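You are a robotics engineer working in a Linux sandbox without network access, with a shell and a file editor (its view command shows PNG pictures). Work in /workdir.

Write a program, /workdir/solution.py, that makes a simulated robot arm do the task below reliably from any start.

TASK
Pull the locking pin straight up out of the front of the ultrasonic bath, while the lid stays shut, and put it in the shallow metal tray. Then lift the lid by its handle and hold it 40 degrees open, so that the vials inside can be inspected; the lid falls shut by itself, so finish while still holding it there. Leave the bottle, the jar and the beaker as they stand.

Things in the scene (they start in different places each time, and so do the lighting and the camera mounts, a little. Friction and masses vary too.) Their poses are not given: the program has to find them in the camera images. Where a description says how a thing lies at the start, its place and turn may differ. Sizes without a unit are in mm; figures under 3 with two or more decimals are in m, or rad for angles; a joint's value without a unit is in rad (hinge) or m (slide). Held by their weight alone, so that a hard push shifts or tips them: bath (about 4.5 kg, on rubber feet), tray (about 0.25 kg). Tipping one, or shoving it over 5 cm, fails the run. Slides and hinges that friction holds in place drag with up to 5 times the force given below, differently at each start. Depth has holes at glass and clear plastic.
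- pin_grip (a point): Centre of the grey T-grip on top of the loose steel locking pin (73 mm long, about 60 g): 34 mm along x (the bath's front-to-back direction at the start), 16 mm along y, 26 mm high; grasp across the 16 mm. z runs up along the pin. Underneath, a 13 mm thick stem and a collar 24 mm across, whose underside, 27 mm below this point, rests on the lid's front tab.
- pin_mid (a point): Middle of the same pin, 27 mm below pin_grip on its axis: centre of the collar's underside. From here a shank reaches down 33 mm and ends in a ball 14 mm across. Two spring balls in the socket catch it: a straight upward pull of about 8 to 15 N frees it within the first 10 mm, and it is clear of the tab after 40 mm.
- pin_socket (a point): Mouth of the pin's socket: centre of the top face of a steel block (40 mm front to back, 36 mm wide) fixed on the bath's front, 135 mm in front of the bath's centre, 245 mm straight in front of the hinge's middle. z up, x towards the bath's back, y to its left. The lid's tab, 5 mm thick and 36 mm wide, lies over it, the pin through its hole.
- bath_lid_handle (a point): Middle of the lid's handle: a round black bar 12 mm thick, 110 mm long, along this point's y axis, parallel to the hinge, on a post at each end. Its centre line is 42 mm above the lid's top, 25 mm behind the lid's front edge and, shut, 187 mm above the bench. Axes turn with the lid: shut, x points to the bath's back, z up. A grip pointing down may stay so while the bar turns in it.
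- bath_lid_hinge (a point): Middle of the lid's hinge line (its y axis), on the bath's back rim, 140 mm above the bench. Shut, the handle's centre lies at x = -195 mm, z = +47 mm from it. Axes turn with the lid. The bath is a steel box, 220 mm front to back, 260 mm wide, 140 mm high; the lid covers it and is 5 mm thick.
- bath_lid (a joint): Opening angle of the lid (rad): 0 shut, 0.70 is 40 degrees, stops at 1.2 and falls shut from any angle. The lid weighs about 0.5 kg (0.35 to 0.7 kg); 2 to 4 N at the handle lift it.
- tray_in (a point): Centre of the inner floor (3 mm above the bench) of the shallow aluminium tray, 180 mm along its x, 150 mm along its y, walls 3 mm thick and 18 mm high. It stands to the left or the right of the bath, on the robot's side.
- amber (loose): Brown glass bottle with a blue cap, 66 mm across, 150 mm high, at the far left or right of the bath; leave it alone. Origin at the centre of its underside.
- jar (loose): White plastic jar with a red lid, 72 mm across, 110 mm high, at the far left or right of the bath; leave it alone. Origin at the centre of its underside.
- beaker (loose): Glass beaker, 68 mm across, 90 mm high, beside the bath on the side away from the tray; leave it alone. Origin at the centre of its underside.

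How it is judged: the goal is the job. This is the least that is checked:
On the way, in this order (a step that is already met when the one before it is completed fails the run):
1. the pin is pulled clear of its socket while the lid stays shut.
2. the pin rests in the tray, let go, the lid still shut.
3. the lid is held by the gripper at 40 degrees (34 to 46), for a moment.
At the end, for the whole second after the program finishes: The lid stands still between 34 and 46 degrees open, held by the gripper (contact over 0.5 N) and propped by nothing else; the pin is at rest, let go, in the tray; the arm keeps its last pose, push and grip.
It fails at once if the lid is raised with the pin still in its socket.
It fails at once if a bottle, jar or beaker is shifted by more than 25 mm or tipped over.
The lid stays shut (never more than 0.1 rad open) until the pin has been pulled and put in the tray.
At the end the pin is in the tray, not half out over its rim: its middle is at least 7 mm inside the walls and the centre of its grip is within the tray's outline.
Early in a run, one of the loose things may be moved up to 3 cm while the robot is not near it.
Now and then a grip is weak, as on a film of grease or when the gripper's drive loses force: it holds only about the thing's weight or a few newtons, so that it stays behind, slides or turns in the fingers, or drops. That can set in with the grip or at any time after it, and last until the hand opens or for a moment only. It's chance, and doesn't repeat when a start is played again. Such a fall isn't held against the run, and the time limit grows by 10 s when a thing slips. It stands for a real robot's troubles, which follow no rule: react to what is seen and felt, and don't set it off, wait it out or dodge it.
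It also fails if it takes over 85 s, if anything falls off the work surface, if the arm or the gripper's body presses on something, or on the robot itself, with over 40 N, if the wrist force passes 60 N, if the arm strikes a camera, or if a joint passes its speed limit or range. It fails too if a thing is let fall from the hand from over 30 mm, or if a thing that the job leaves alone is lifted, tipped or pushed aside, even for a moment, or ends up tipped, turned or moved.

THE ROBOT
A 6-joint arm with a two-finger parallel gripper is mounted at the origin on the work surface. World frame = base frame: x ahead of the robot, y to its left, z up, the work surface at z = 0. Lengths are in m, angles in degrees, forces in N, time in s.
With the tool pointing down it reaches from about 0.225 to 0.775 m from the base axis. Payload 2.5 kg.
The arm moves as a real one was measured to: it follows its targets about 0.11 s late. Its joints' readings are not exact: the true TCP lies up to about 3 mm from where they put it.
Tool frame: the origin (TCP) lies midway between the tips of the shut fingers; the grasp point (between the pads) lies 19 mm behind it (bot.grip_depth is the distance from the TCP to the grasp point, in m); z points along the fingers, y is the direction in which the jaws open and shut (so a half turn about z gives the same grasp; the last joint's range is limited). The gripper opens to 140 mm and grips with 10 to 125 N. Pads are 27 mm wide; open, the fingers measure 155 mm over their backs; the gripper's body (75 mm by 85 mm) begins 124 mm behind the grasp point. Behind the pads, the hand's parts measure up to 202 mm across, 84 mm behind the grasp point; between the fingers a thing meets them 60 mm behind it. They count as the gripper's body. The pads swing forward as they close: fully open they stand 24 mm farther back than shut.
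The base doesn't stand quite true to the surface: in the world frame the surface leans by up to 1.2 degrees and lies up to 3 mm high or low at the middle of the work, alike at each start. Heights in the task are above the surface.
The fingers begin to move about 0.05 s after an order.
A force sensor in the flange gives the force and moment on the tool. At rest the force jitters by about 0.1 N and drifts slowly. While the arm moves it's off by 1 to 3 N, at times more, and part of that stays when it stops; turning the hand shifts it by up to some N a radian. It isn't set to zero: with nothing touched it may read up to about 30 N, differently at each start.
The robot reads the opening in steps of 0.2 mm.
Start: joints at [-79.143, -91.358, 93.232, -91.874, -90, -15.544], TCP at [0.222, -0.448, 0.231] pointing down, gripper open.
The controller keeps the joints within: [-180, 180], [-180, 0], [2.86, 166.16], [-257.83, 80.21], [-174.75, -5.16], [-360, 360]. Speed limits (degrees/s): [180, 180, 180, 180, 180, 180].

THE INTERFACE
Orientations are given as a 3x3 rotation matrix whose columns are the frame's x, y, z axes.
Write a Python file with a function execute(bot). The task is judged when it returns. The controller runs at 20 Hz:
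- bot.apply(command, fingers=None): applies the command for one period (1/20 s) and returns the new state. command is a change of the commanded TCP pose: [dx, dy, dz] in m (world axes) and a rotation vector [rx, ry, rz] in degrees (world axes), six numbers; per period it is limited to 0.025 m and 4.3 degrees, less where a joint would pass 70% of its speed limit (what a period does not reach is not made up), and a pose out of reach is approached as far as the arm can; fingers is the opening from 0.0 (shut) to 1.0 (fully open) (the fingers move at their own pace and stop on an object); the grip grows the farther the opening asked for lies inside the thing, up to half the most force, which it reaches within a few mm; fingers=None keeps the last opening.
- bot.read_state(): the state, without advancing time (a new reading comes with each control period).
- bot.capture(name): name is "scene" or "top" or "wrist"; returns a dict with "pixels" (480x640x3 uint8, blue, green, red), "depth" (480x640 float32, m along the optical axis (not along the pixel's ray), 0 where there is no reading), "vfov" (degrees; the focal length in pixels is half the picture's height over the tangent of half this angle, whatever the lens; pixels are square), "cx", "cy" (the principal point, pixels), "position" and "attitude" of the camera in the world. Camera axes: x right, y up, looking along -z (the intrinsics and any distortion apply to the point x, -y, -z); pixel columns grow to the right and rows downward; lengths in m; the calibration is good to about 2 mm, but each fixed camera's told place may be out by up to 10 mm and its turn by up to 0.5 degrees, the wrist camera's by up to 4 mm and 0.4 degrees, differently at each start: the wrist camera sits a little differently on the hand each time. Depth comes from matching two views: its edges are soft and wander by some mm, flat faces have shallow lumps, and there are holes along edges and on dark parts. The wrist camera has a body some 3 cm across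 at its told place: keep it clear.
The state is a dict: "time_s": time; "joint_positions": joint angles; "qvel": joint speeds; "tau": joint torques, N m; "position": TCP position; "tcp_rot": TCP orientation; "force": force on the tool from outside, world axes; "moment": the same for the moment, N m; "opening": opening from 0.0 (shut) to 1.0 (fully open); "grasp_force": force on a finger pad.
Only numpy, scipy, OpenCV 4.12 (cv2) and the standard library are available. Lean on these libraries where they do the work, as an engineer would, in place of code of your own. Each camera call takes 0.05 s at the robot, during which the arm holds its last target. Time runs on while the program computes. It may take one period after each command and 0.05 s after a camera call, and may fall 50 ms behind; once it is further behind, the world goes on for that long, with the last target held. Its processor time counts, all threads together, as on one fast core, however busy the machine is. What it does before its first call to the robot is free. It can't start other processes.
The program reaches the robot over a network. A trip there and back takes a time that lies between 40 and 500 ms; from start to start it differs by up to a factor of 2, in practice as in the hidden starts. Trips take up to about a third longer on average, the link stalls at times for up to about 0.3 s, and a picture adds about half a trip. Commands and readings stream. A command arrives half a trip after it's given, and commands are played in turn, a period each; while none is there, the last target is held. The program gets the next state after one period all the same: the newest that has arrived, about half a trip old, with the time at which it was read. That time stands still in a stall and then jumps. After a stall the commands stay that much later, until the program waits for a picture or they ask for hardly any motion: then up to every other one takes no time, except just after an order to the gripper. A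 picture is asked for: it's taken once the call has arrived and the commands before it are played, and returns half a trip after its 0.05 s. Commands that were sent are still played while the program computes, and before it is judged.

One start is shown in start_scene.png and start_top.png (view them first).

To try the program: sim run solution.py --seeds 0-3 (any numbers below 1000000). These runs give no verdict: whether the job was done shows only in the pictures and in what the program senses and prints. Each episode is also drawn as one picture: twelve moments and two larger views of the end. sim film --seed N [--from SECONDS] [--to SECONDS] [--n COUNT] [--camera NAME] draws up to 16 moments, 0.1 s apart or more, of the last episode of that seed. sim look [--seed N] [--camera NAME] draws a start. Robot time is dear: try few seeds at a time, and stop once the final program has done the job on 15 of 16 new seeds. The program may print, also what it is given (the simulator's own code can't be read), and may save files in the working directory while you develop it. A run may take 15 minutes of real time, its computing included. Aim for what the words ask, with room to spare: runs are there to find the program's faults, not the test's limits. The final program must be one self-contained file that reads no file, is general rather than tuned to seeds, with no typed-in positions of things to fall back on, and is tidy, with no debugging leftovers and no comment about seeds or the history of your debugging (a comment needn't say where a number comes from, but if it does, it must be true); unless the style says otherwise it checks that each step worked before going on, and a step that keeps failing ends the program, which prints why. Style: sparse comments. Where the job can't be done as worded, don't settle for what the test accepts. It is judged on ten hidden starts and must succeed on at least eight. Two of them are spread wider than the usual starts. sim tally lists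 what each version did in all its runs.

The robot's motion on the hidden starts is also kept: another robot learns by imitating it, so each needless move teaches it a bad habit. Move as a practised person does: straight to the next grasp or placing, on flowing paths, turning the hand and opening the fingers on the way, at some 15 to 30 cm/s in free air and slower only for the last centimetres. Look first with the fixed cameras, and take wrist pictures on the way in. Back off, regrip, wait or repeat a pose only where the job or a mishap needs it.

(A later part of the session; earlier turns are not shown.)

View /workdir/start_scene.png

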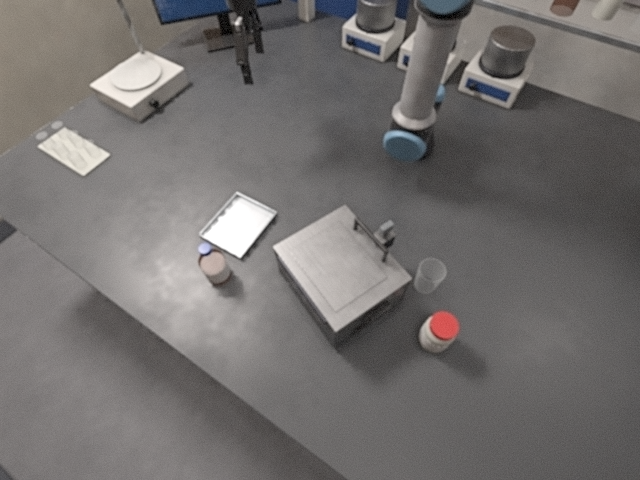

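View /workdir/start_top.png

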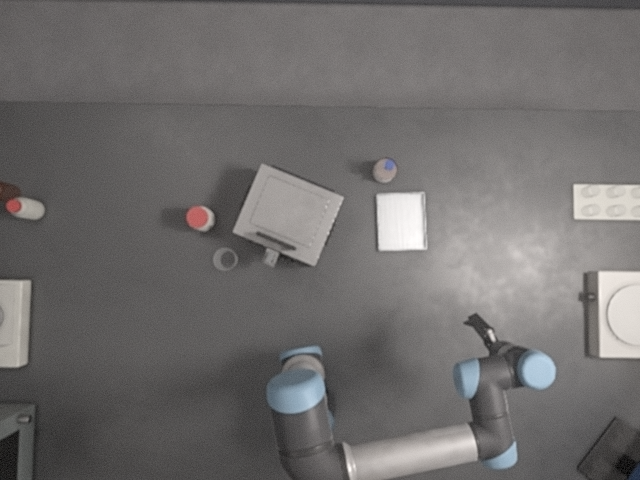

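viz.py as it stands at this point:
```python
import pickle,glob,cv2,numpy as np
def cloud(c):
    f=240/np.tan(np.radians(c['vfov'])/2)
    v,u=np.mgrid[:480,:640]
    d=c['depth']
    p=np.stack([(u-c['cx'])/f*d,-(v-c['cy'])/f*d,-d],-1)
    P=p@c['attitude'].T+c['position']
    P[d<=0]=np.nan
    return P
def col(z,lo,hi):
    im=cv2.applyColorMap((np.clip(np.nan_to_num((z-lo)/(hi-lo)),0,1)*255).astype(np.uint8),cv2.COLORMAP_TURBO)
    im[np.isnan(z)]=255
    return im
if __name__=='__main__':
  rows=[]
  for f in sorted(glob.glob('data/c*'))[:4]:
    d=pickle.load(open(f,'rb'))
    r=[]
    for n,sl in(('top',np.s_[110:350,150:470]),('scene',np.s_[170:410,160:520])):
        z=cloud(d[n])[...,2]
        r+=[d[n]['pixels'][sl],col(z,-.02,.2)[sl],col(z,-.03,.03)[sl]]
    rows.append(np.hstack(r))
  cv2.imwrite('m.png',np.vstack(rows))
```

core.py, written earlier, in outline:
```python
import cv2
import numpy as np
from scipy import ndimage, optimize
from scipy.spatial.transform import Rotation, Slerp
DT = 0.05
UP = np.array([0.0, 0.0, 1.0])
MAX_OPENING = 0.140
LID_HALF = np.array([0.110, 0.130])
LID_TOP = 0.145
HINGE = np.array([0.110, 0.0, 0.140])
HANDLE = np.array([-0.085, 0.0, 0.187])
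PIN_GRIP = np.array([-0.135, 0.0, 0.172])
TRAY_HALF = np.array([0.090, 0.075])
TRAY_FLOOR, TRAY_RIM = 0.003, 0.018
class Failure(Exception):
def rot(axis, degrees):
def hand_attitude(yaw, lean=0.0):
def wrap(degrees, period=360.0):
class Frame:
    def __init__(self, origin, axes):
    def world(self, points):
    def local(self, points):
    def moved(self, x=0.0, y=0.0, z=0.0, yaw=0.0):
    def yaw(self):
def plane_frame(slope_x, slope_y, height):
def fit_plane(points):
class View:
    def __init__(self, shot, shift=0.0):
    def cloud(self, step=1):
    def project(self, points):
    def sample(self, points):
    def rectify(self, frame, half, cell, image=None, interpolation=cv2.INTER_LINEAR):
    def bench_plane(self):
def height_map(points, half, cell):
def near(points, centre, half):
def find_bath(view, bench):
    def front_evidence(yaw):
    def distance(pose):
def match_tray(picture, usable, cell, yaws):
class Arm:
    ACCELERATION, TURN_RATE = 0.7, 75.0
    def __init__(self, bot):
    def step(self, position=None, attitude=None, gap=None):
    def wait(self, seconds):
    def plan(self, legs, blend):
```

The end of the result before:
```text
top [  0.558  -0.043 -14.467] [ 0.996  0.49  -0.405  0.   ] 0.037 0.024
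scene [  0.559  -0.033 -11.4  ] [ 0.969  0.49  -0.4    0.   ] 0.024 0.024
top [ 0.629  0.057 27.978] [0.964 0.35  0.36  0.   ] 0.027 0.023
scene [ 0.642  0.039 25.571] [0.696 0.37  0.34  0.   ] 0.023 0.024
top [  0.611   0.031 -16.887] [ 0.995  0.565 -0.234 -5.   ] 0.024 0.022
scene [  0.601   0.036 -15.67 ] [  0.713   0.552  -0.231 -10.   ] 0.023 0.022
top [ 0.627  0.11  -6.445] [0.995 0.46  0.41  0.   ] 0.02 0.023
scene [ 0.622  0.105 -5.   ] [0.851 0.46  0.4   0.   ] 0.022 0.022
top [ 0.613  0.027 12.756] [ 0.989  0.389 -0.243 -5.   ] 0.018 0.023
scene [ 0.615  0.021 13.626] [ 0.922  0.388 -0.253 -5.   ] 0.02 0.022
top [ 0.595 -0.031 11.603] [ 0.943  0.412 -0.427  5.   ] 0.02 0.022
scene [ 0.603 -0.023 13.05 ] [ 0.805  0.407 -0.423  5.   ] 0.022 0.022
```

```bash
cd /workdir; cat > body1.py <<'E'

import pickle
def execute(bot):
    arm=Arm(bot); D={'s':arm.state}
    for n in('top','scene','wrist'): D[n]=bot.capture(n)
    vs=[View(D[n]) for n in('top','scene')]
    pl=[v.bench_plane() for v in vs]
    ba=np.mean([find_bath(v,plane_frame(*p)) for v,p in zip(vs,pl)],0)
    fr=plane_frame(*pl[0]).moved(.42,0,.012);pic=vs[0].rectify(fr,(.5,.66),.005)
    us=np.zeros(pic.shape,np.uint8);us[20:-20,50:-50]=1
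    tr=match_tray(pic,us,.005,range(-90,90,5))
    bench=plane_frame(*View(D['wrist']).bench_plane())
    bath=bench.moved(ba[0],ba[1],0,ba[2]); D['bath']=(bath.origin,bath.axes)
    tray=bench.moved(tr[1]+.42,tr[2],0,tr[3]); D['tray']=(tray.origin,tray.axes)
    def shot(n):
        D[n]=bot.capture('wrist'); arm.step(); D[n+'s']=arm.state
        arm.wait(.4); D[n+'2']=bot.capture('wrist');arm.step(); D[n+'2s']=arm.state
        print(n,arm.state['time_s'],(arm.state['position']-arm.position).round(4),(D[n]['position']-D[n+'2']['position']).round(4),arm.state['joint_positions'].round(),arm.state['force'].round(1))
    R=bath.axes@hand_attitude(0,30); g=bath.world(PIN_GRIP)
    arm.move([(g-.08*R[:,2]+[0,0,.0],R,.28)],gap=.05); shot('pin')
    R=bath.axes@hand_attitude(-90 if tr[2]<0 else 90); g=bath.world(HANDLE)
    arm.move([(g+[0,0,.06],R,.28)]); shot('handle')
    R=tray.axes@hand_attitude(0,-30)
    arm.move([(tray.world([-.03,0,.25]),R,.28),(tray.world([-.03,0,.12]),R,.28)],gap=.016); shot('trayv')
    D['top2']=bot.capture('top');D['scene2']=bot.capture('scene')
    pickle.dump(D,open('/workdir/data/v%d.pkl'%(ba[0]*1e4),'wb'))
E
cat core.py body1.py > dev.py; sim run dev.py --seeds 1-4; ls data
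```

```text
seed 1: ran (11.76 s, 0.07 s of it while the program computed)
  peaks (forces smoothed over 0.04 s; joint_speed as a share of its limit): {'wrist_N': 2.04, 'joint_speed': 0.7}
  printed:
    pin 3.975 [-0.  0. -0.] [-0.0025 -0.0058  0.0002] [  -5.  -60.   52.  -56. -105.  -28.] [ 3.9  1.6 -7.9]
    handle 6.5917 [-0. -0.  0.] [ 0.0016  0.0024 -0.0003] [ -13.  -84.   83.  -89.  -90. -130.] [-7.4  2.  -4.3]
    trayv 10.0167 [ 0.0021 -0.0031 -0.0001] [0.     0.     0.0048] [  47. -100.  130. -143. -111.   42.] [ 0.3 -1.6 -1.3]
seed 2: ran (11.42 s, 0.07 s of it while the program computed)
  peaks (forces smoothed over 0.04 s; joint_speed as a share of its limit): {'wrist_N': 1.16, 'joint_speed': 0.6}
  printed:
    pin 3.9833 [-0. -0.  0.] [-0.0033 -0.0051  0.0004] [-11. -64.  58. -54. -87.   5.] [  0.5  -2.1 -14. ]
    handle 6.5167 [-0. -0. -0.] [ 0.0022 -0.0014 -0.0004] [ -9. -88.  88. -90. -90.  98.] [ -2.3  -4.6 -13.2]
    trayv 9.6167 [-0. -0.  0.] [ 0.     -0.0001  0.0048] [ -50.  -93.  126. -145.  -69.  -40.] [ -1.3  -1.  -12.6]
seed 3: ran (10.59 s, 0.07 s of it while the program computed)
  peaks (forces smoothed over 0.04 s; joint_speed as a share of its limit): {'wrist_N': 3.13, 'joint_speed': 0.65}
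  printed:
    pin 3.375 [-0. -0. -0.] [-0.0033 -0.0053  0.0005] [-18. -71.  68. -57. -92.  -4.] [ 3.4 -0.5  0.9]
    handle 5.85 [-0. -0.  0.] [ 0.0022 -0.0013 -0.0004] [-19. -96.  95. -90. -89.  84.] [ 5.3 -0.7 -0.7]
    trayv 9.0 [-0. -0. -0.] [-0.0001 -0.0001  0.0049] [ -71.  -85.  114. -130.  -61.  -68.] [ 2.6  0.2 -0.6]
seed 4: ran (11.42 s, 0.07 s of it while the program computed)
  peaks (forces smoothed over 0.04 s; joint_speed as a share of its limit): {'wrist_N': 1.38, 'joint_speed': 0.64}
  printed:
    pin 4.275 [-0. -0.  0.] [-0.0029 -0.0054  0.0003] [ -3. -60.  51. -52. -88.   2.] [-4.6 -3.1 -3.9]
    handle 6.8333 [-0. -0. -0.] [ 0.0026  0.0012 -0.0003] [ -2. -85.  85. -90. -90. -87.] [-1.9  1.5 -3.5]
    trayv 9.75 [ 0. -0. -0.] [0.     0.     0.0049] [  42.  -85.  117. -147. -110.   38.] [-7.6 -2.7 -2.5]
seed 1 drawn, picture: /workdir/pics/film_10_1.png
seed 2 drawn, picture: /workdir/pics/film_10_2.png
seed 3 drawn, picture: /workdir/pics/film_10_3.png
seed 4 drawn, picture: /workdir/pics/film_10_4.png
4 run
c0_1325.pkl
c1_1323.pkl
c2_1327.pkl
c3_1324.pkl
c4_1879.pkl
c5_1882.pkl
v5584.pkl
v6058.pkl
v6245.pkl
v6355.pkl
```

```bash
cd /workdir; python3 -c "
from viz import *
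for nm,out,lo,hi in(('pin','m.png',.11,.2),('handle','m2.png',.11,.2),('trayv','m3.png',-.01,.04)):
  rows=[]
  for f in sorted(glob.glob('data/v*'))[:3]:
    d=pickle.load(open(f,'rb'))
    rows.append(np.hstack([d[nm]['pixels'],d[nm+'2']['pixels'],col(cloud(d[nm+'2'])[...,2],lo,hi)]))
  cv2.imwrite(out,np.vstack(rows))
"
```

View /workdir/m.png

View /workdir/m2.png

View /workdir/m3.png

View /workdir/pics/film_10_1.png

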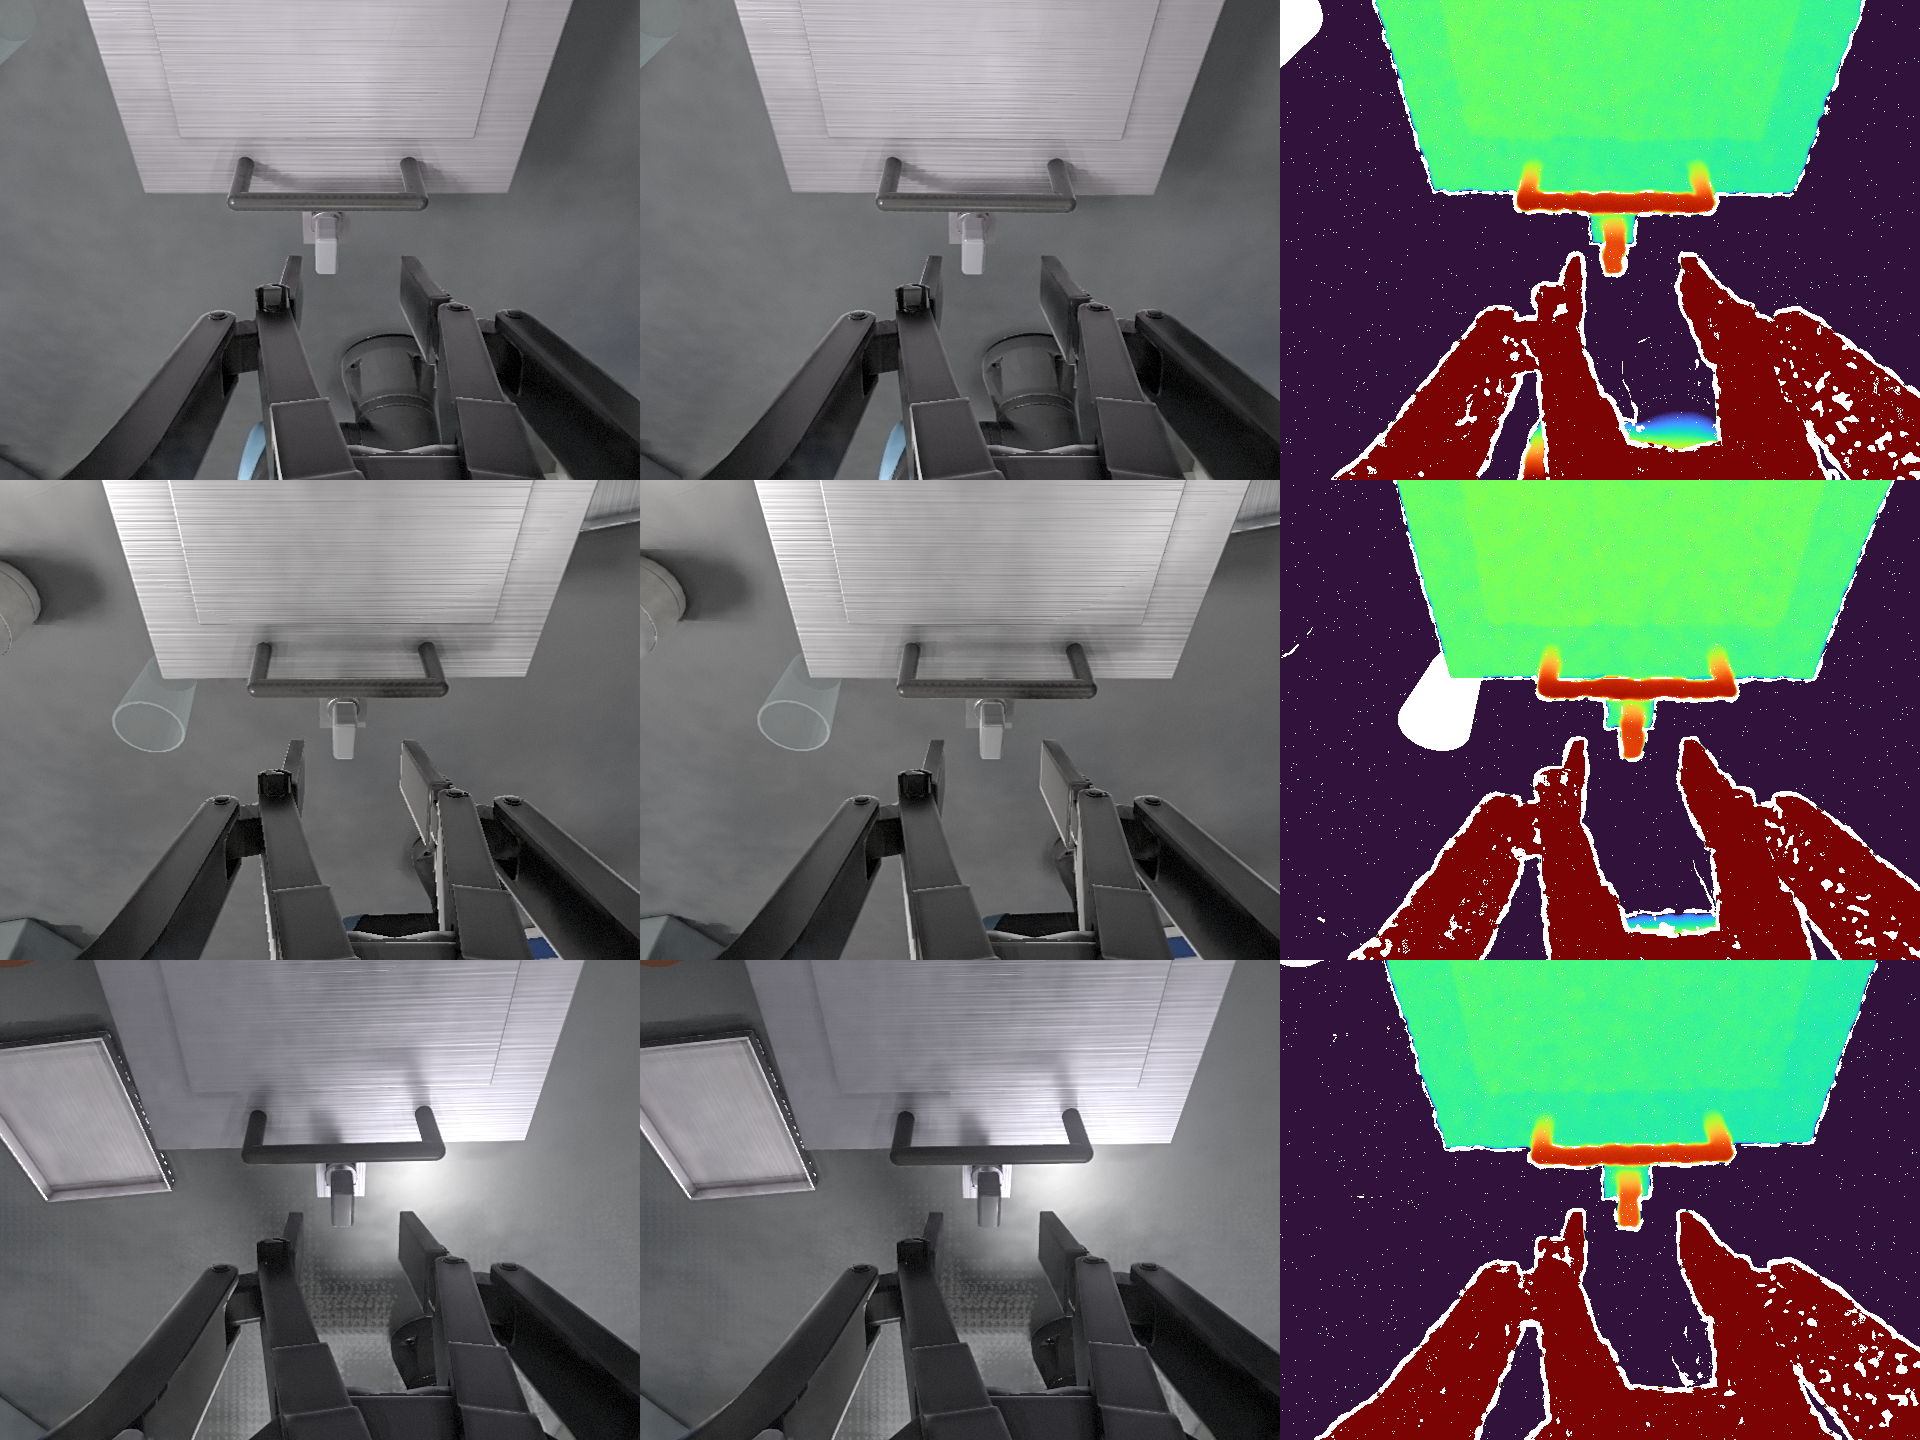

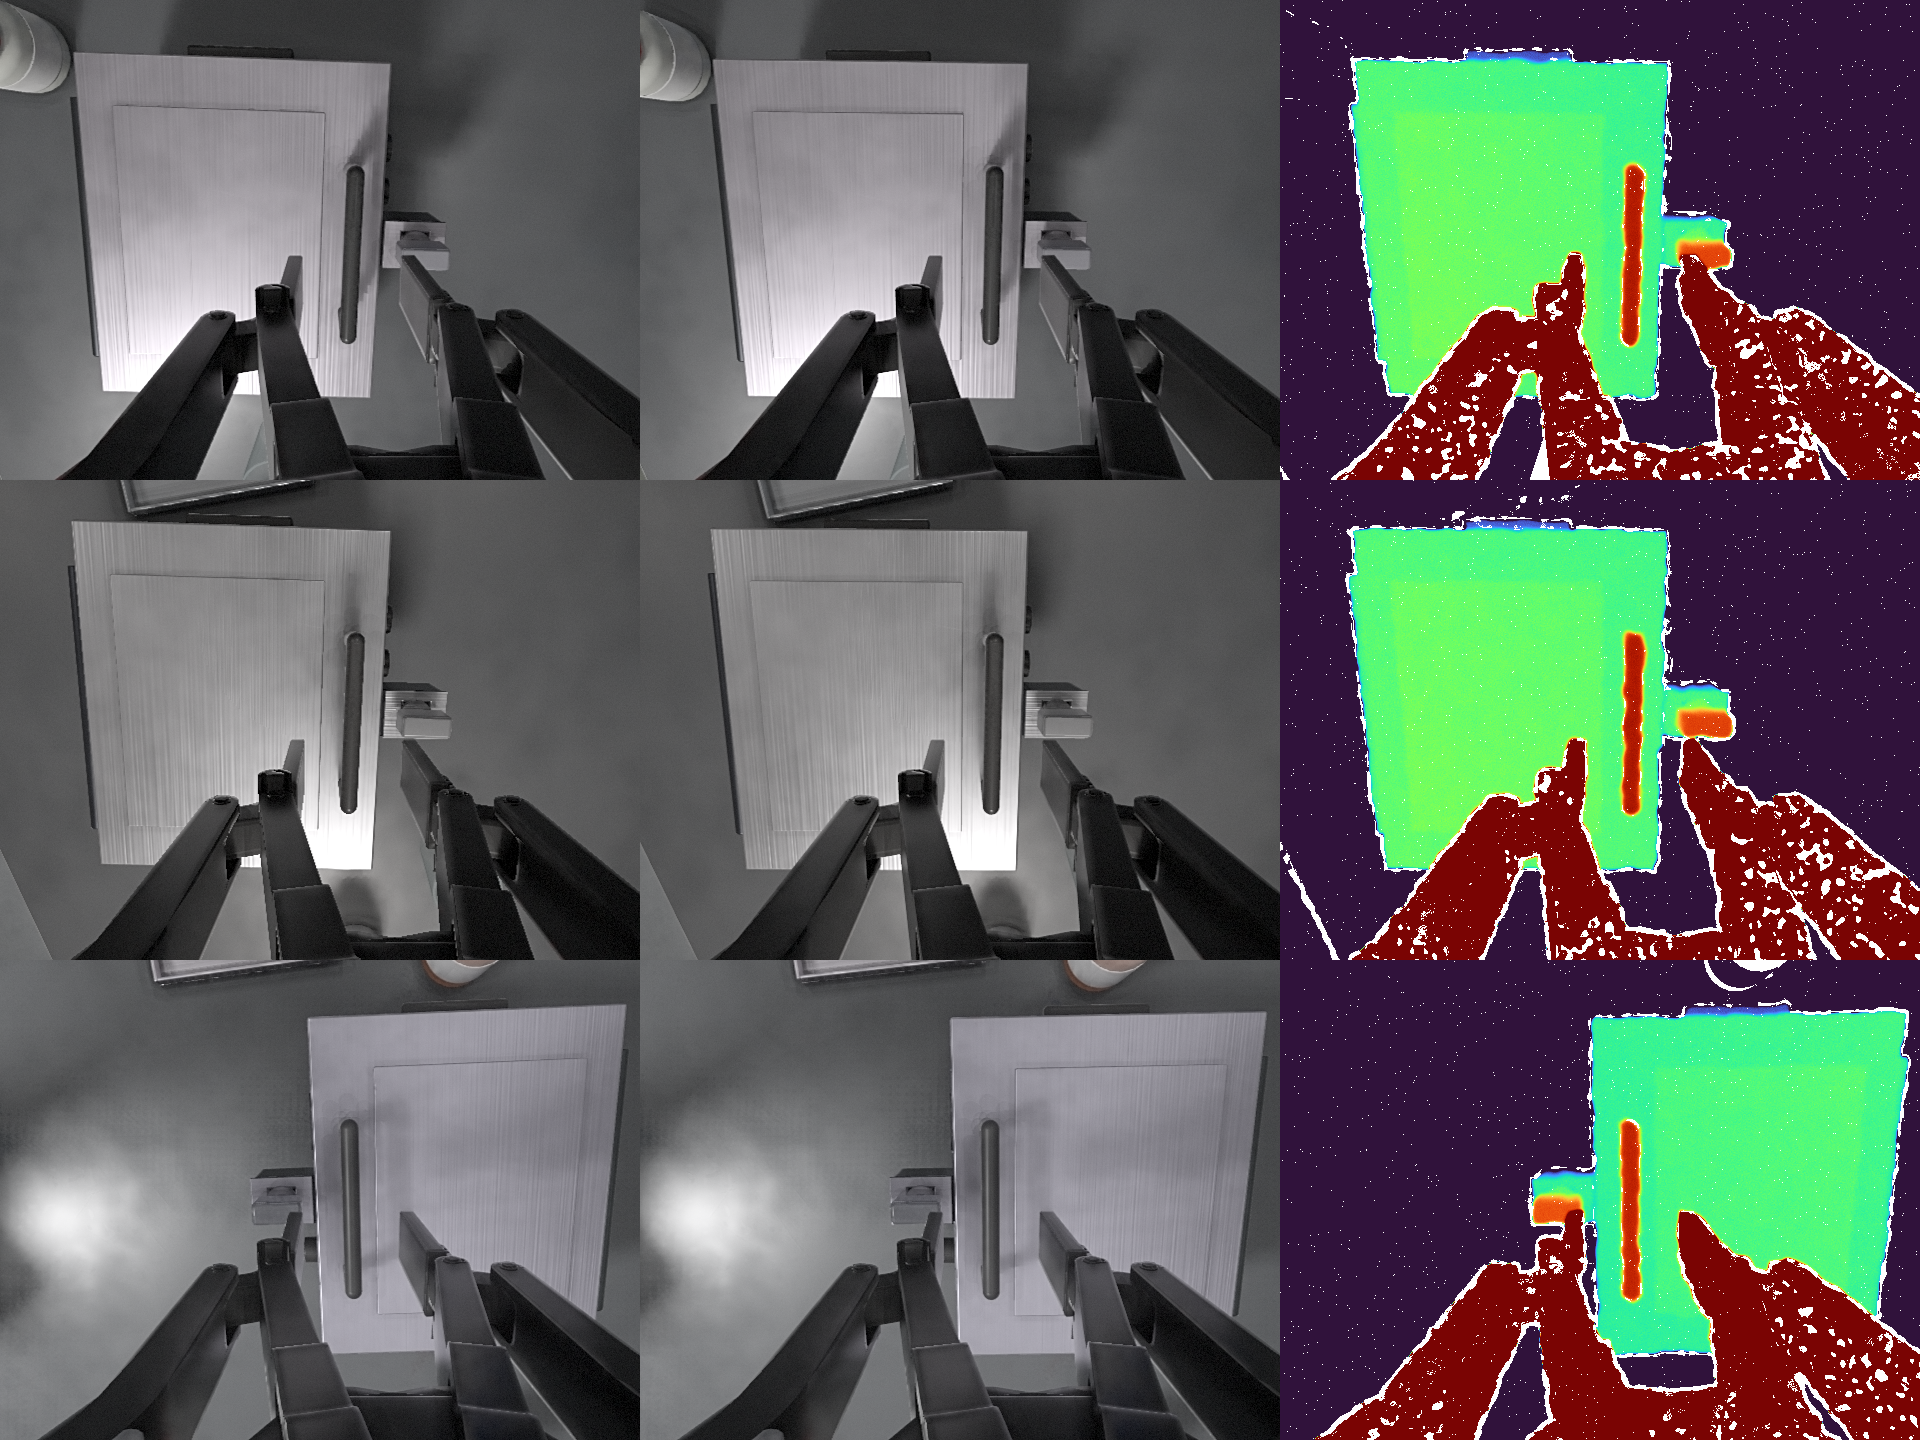

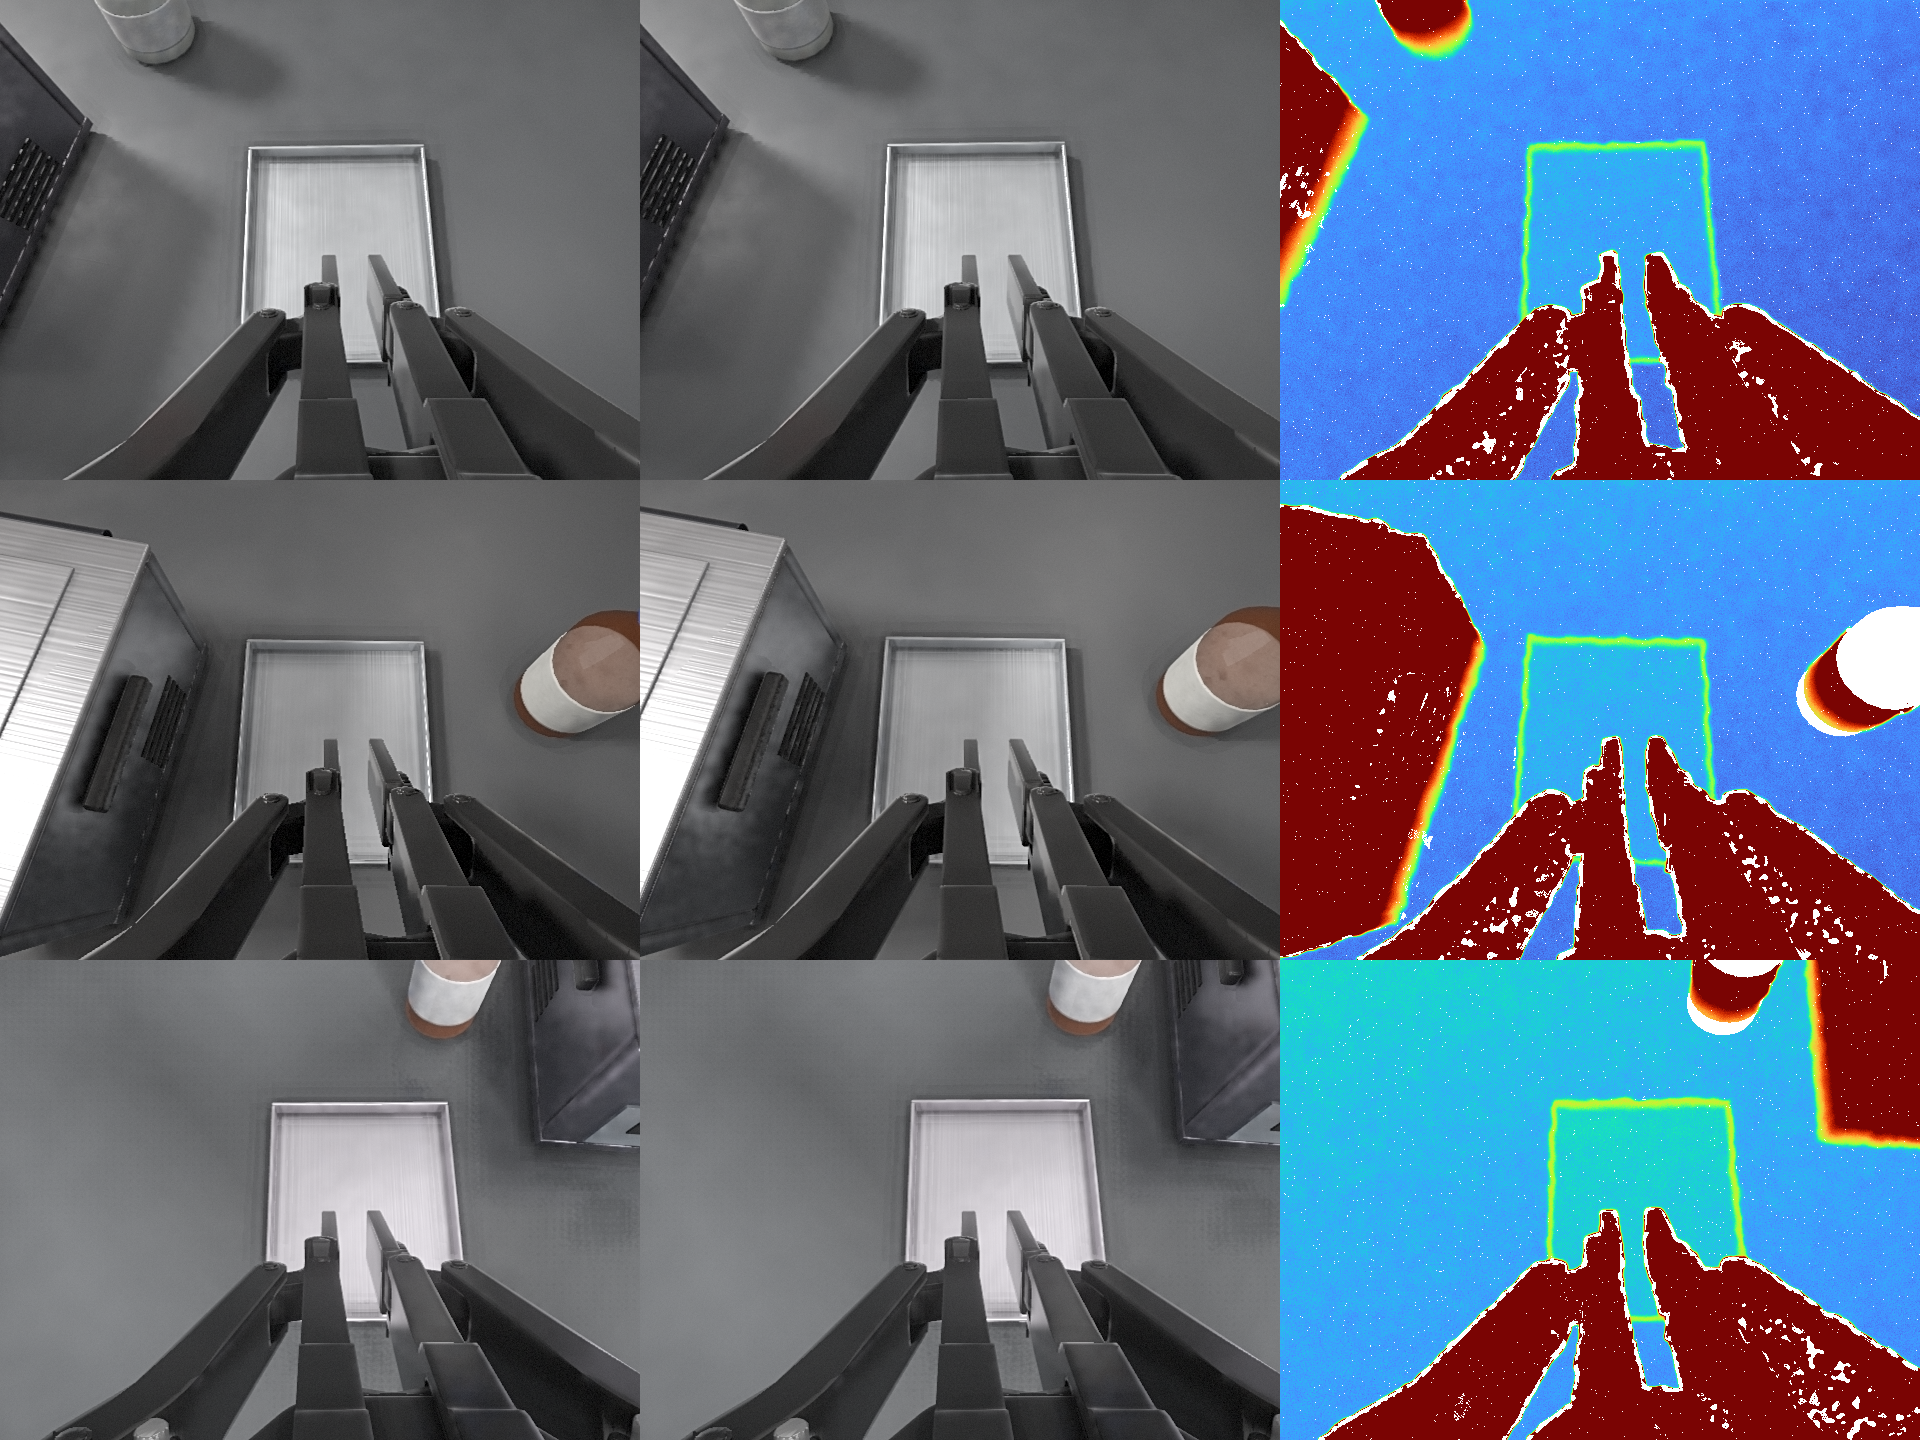

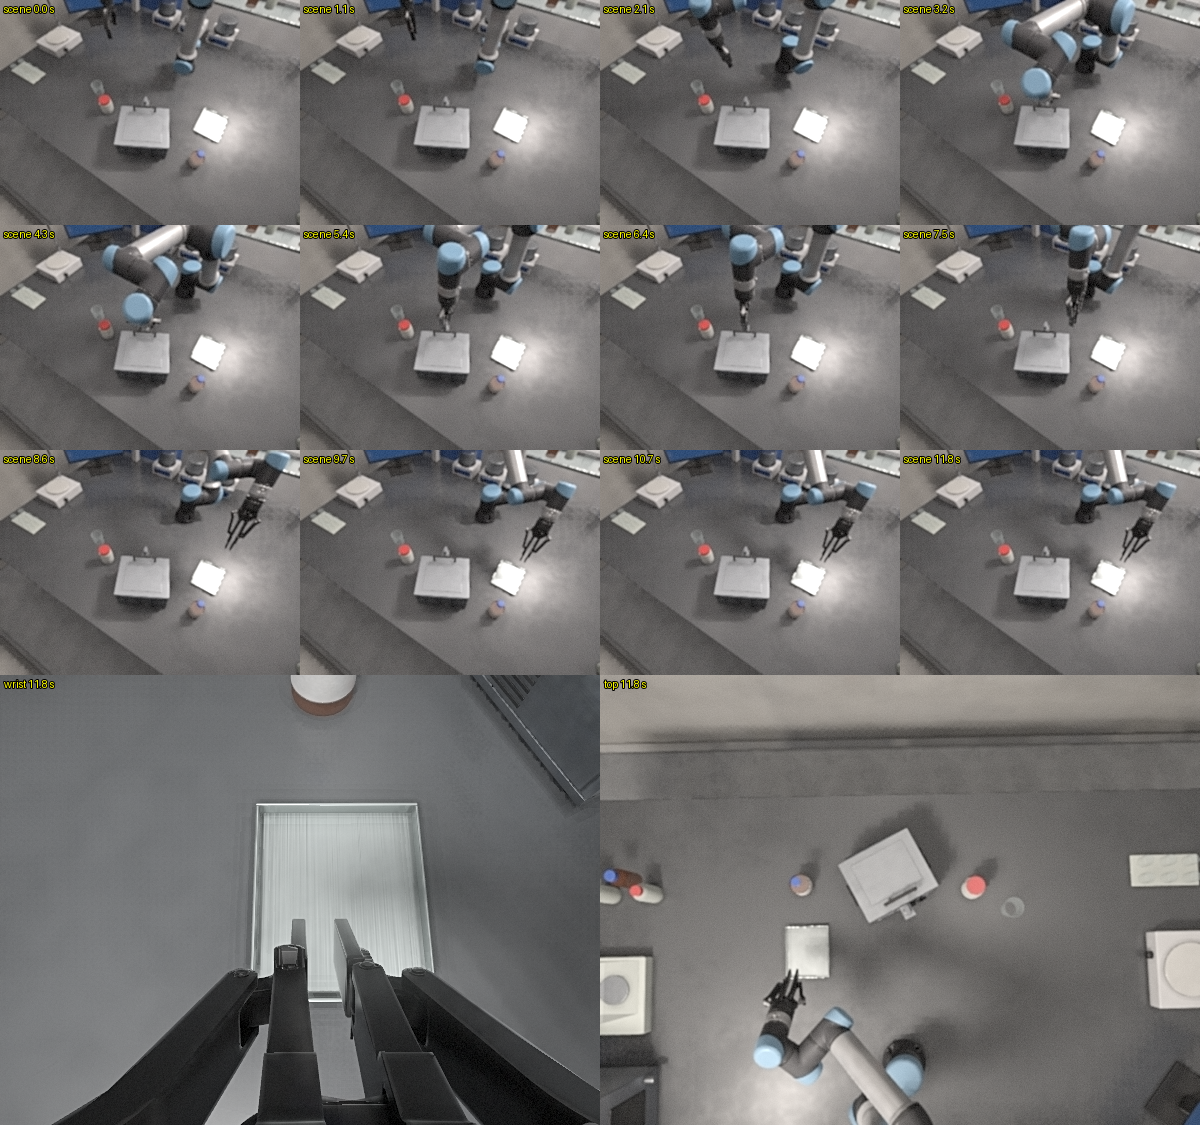

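```bash
cd /workdir; cat > t2.py <<'E'
from core import *
import pickle,glob,time
from viz import cloud
np.set_printoptions(precision=2,suppress=True,linewidth=160)
def tips(shot,s):
    v=View(shot);T=Frame(s['position'],s['tcp_rot']);g=s['opening']*.07
    z=-.024 if g>.06 else -.003 if g>.02 else -.0005
    out=[]
    for sg in(-1,1):
        o=np.arange(-.008,.008,.0001);x=np.linspace(-.008,.008,17)
        P=np.stack(np.broadcast_arrays(x[:,None],sg*(g+o)[None],z),-1)
        pr=np.log(v.sample(T.world(P))+10).mean(0);d=-ndimage.gaussian_filter1d(pr,4,order=1)
        out+=[sg*(g+o[d.argmax()])*1e3,d.max()*100]
    P=T.local(v.cloud());f=[]
    for sg in(-1,1):
        q=P[near(P,[0,sg*g,z-.025],[.009,.008,.015])];f.append(np.median(q[:,1])*1e3)
    return np.array([(out[0]+out[2])/2,out[2]-out[0],out[1],out[3],np.mean(f),f[1]-f[0]])
for f in sorted(glob.glob('data/[cv]*')):
    d=pickle.load(open(f,'rb'));print(f,tips(d['wrist'],d['s']))
    if 'pin' in d:
        for n in('pin2','handle2','trayv2'):print('      ',n,tips(d[n],d[n+'s']),d[n+'s']['opening']*140)
def hmap(v,fr):
    h=np.full(v.depth.shape,np.nan,np.float32);h[v.depth>0]=fr.local(v.cloud())[:,2];return h
def refine(v,bath,rgb):
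    for it in range(2):
        P=bath.local(v.cloud(3));q=P[near(P,[0,0,LID_TOP],[.1,.12,.015])]
        bath=bath.moved(z=np.median(q[:,2])-LID_TOP-.002)
        h=hmap(v,bath)-LID_TOP
        side=np.where(abs(h)<.01,1,np.where(h<-.01,-1,0)).astype(np.float32)
        reach=(.035,.008)[it]
        o=np.linspace(-reach,reach,71);A=[];b=[]
        for ax in(0,1):
          for sg in(-1,1):
            if ax==0 and sg==1: continue
            n=np.eye(3)[ax]*sg;t=np.eye(3)[1-ax]
            al=np.linspace(-1,1,48)*(LID_HALF[1-ax]-.01)
            base=n*LID_HALF[ax]+al[:,None]*t+UP*LID_TOP
            if ax==0: base=base[abs(al)>.03]
            pts=bath.world(base[:,None]+o[:,None]*n);uv=v.project(pts).astype(np.float32)
            pr=cv2.remap(side,uv,None,cv2.INTER_LINEAR)
            ok=(pr[:,0]>.9)&(pr[:,-1]<-.9)&((abs(pr)<.5).mean(1)*2*reach<.007)
            off=pr.mean(1)*reach
            if rgb and it:
                g=abs(ndimage.gaussian_filter1d(v.sample(pts),2,axis=1,order=1));g[:,abs(o)>.004]=0;off=o[g.argmax(1)]
            for p,e in zip(base[ok],off[ok]):A.append([n[0],n[1],np.cross(p,n)[2],1]);b.append(e)
        A=np.array(A+[[0,0,0,1]]);b=np.array(b+[0])
        r=optimize.least_squares(lambda w:A@w-b,np.zeros(4),jac=lambda w:A,loss='soft_l1',f_scale=.0005);w=r.x
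        bath=bath.moved(w[0],w[1],0,np.degrees(w[2]))
    return bath,np.array([len(b),w[3]*1e3,np.median(abs(r.fun))*1e3])
for f in sorted(glob.glob('data/v*')):
    d=pickle.load(open(f,'rb'));B=Frame(*d['bath']);print(f)
    for n in('pin','pin2','handle','handle2'):
        v=View(d[n])
        for rgb in(0,1):
            b,i=refine(v,B,rgb);print('  ',n,B.local(b.world(PIN_GRIP*[1,1,1]))*1e3-PIN_GRIP*1e3,round(b.yaw-B.yaw,2),i,end='')
        P=b.local(v.cloud())
        q=P[near(P,PIN_GRIP+[0,0,.012],[.025,.015,.005])]-PIN_GRIP;k=P[near(P,HANDLE+[0,0,.004],[.015,.045,.006])]-HANDLE
        print(' pin',q.mean(0)*1e3,'bar',k.mean(0)*1e3)
E
python3 t2.py
```

```text
data/c0_1325.pkl [ -0.3  143.74   7.12   4.24  -0.44 140.97]
data/c1_1323.pkl [ -3.3  142.34   5.07   5.11  -3.31 140.15]
data/c2_1327.pkl [  0.5  142.14   6.86   4.06   0.2  139.85]
data/c3_1324.pkl [ -0.9  140.14   3.54  10.58  -0.47 140.41]
data/c4_1879.pkl [  0.3  141.14   8.85   3.81   0.54 140.09]
data/c5_1882.pkl [  0.65 144.24   3.84   9.8    0.85 140.72]
data/v5584.pkl [ -0.3  143.74   7.12   4.24  -0.44 140.97]
       pin2 [-0.9  51.97  1.17  3.05 -0.57 50.56] 49.965999999999994
       handle2 [ 2.85 58.07  4.47  0.68 -0.54 50.45] 49.965999999999994
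       trayv2 [ 2.15 19.44  4.33  0.88  0.41 15.17] 15.935999999999996
data/v6058.pkl [  0.5  142.14   6.86   4.06   0.2  139.85]
       pin2 [ 0.45 51.47  1.55  1.56 -0.03 49.75] 49.965999999999994
       handle2 [ 0.35 50.87  4.38  2.03  0.25 50.06] 49.965999999999994
       trayv2 [ 0.5  15.94  3.59  1.77  0.21 16.15] 15.935999999999996
data/v6245.pkl [ -0.9  140.14   3.54  10.58  -0.47 140.41]
       pin2 [-2.9  54.17  1.56  7.46 -0.44 50.  ] 49.965999999999994
       handle2 [ 2.2  44.17  5.61  2.99 -0.44 50.  ] 49.965999999999994
       trayv2 [-0.15 15.04  4.57  1.61 -0.22 15.59] 15.935999999999996
data/v6355.pkl [ -3.3  142.34   5.07   5.11  -3.31 140.15]
       pin2 [-3.05 51.47  1.73  0.87 -3.22 50.21] 49.965999999999994
       handle2 [-2.45 49.07  4.65  1.84 -3.42 49.52] 49.965999999999994
       trayv2 [-3.15 16.24  3.46  1.41 -3.18 16.56] 15.935999999999996
data/v5584.pkl
   pin [-2.41  8.21 -2.45] -0.55 [74.   -0.41  0.51]   pin [-2.67  8.75 -2.45] -0.72 [74.   -0.12  0.1 ] pin [ 3.43 -0.6  13.08] bar [ 2.44 -1.38  4.77]
   pin2 [-2.58  8.1  -2.41] -0.52 [75.   -0.43  0.41]   pin2 [-2.82  8.7  -2.41] -0.71 [75.   -0.13  0.12] pin [ 4.22 -0.32 12.76] bar [ 2.82 -1.31  4.64]
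   handle [-3.33  5.13 -1.45] -0.49 [93.   -0.79  0.61]   handle [-2.48  6.66 -1.45] -0.77 [93.   -0.53  0.16] pin [-2.35 -3.1  12.65] bar [-0.17 -2.04  5.07]
   handle2 [-2.8   5.87 -1.39] -0.66 [94.   -0.59  0.59]   handle2 [-2.41  6.65 -1.39] -0.75 [94.   -0.49  0.2 ] pin [-1.96 -2.77 12.6 ] bar [-0.22 -1.74  5.14]
data/v6058.pkl
   pin [-4.33 -3.78  2.36] -0.62 [70.   -1.27  0.46]   pin [-4.24 -3.9   2.36] -0.22 [70.   -1.23  0.08] pin [ 4.31 -0.47 11.63] bar [ 2.55 -1.38  3.89]
   pin2 [-4.18 -4.25  2.45] -0.33 [72.   -1.15  0.49]   pin2 [-4.17 -4.21  2.45] -0.19 [72.   -1.23  0.08] pin [ 4.32 -0.03 11.75] bar [2.53 0.12 3.9 ]
   handle [-3.13 -2.69  1.72] -0.33 [94.   -0.83  0.5 ]   handle [-2.95 -2.15  1.72] -0.54 [94.   -0.97  0.24] pin [ 0.88 -1.9  12.17] bar [-0.32 -1.44  4.85]
   handle2 [-3.54 -3.33  1.71] -0.21 [93.   -0.87  0.69]   handle2 [-3.04 -2.14  1.71] -0.51 [93.   -1.08  0.23] pin [ 0.7  -1.66 12.24] bar [ 0.05 -1.87  4.93]
data/v6245.pkl
   pin [ 4.2  -1.97 -1.14] 1.15 [70.   -0.58  0.54]   pin [ 3.85 -1.38 -1.14] 1.17 [70.   -0.62  0.23] pin [ 4.29 -0.63 12.36] bar [2.42 0.31 4.51]
   pin2 [ 4.07 -1.93 -1.16] 1.14 [71.   -1.06  0.53]   pin2 [ 3.84 -1.42 -1.16] 1.15 [71.   -0.7   0.19] pin [ 3.77 -0.46 12.24] bar [2.55 0.21 4.39]
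   handle [   20.63 -1041.48    -0.46] 1.23 [25.   -0.    0.42]   handle [   35.07 -2017.77    -0.46] 1.02 [25.   -0.    0.19] pin [nan nan nan] bar [nan nan nan]
   handle2 [  4.31 -36.17  -0.23] 0.97 [12.   -0.    0.17]   handle2 [  4.74 -59.23  -0.23] 1.26 [12.    0.    0.18] pin [nan nan nan] bar [-0.7  21.63  4.93]
data/v6355.pkl
   pin [-3.94 -3.68 -0.58] 1.11 [73.   -1.27  0.53]   pin [-4.12 -3.23 -0.58] 0.92 [73.   -0.98  0.13] pin [ 5.61 -0.86 12.34] bar [2.77 0.11 4.24]
   pin2 [-3.89 -3.81 -0.55] 1.05 [73.   -0.98  0.47]   pin2 [-4.08 -3.23 -0.55] 0.91 [73.   -0.98  0.12] pin [ 5.87 -0.46 12.04] bar [2.88 0.87 4.29]
   handle [-8.48 -7.76 -0.91] 0.63 [86.   -0.81  0.6 ]   handle [-7.6  -8.92 -0.91] 1.05 [86.   -0.75  0.12] pin [-0.77  2.31 13.05] bar [-0.06  1.65  5.38]
   handle2 [-8.17 -7.98 -0.96] 0.61 [83.   -0.34  0.65]   handle2 [-7.47 -9.18 -0.96] 1.14 [83.   -0.76  0.11] pin [-0.7   2.47 13.11] bar [-0.18  1.71  5.42]
/workdir/t2.py:58: RuntimeWarning: Mean of empty slice.
  print(' pin',q.mean(0)*1e3,'bar',k.mean(0)*1e3)
numpy/_core/_methods.py:136: RuntimeWarning: invalid value encountered in divide
  ret = um.true_divide(
```

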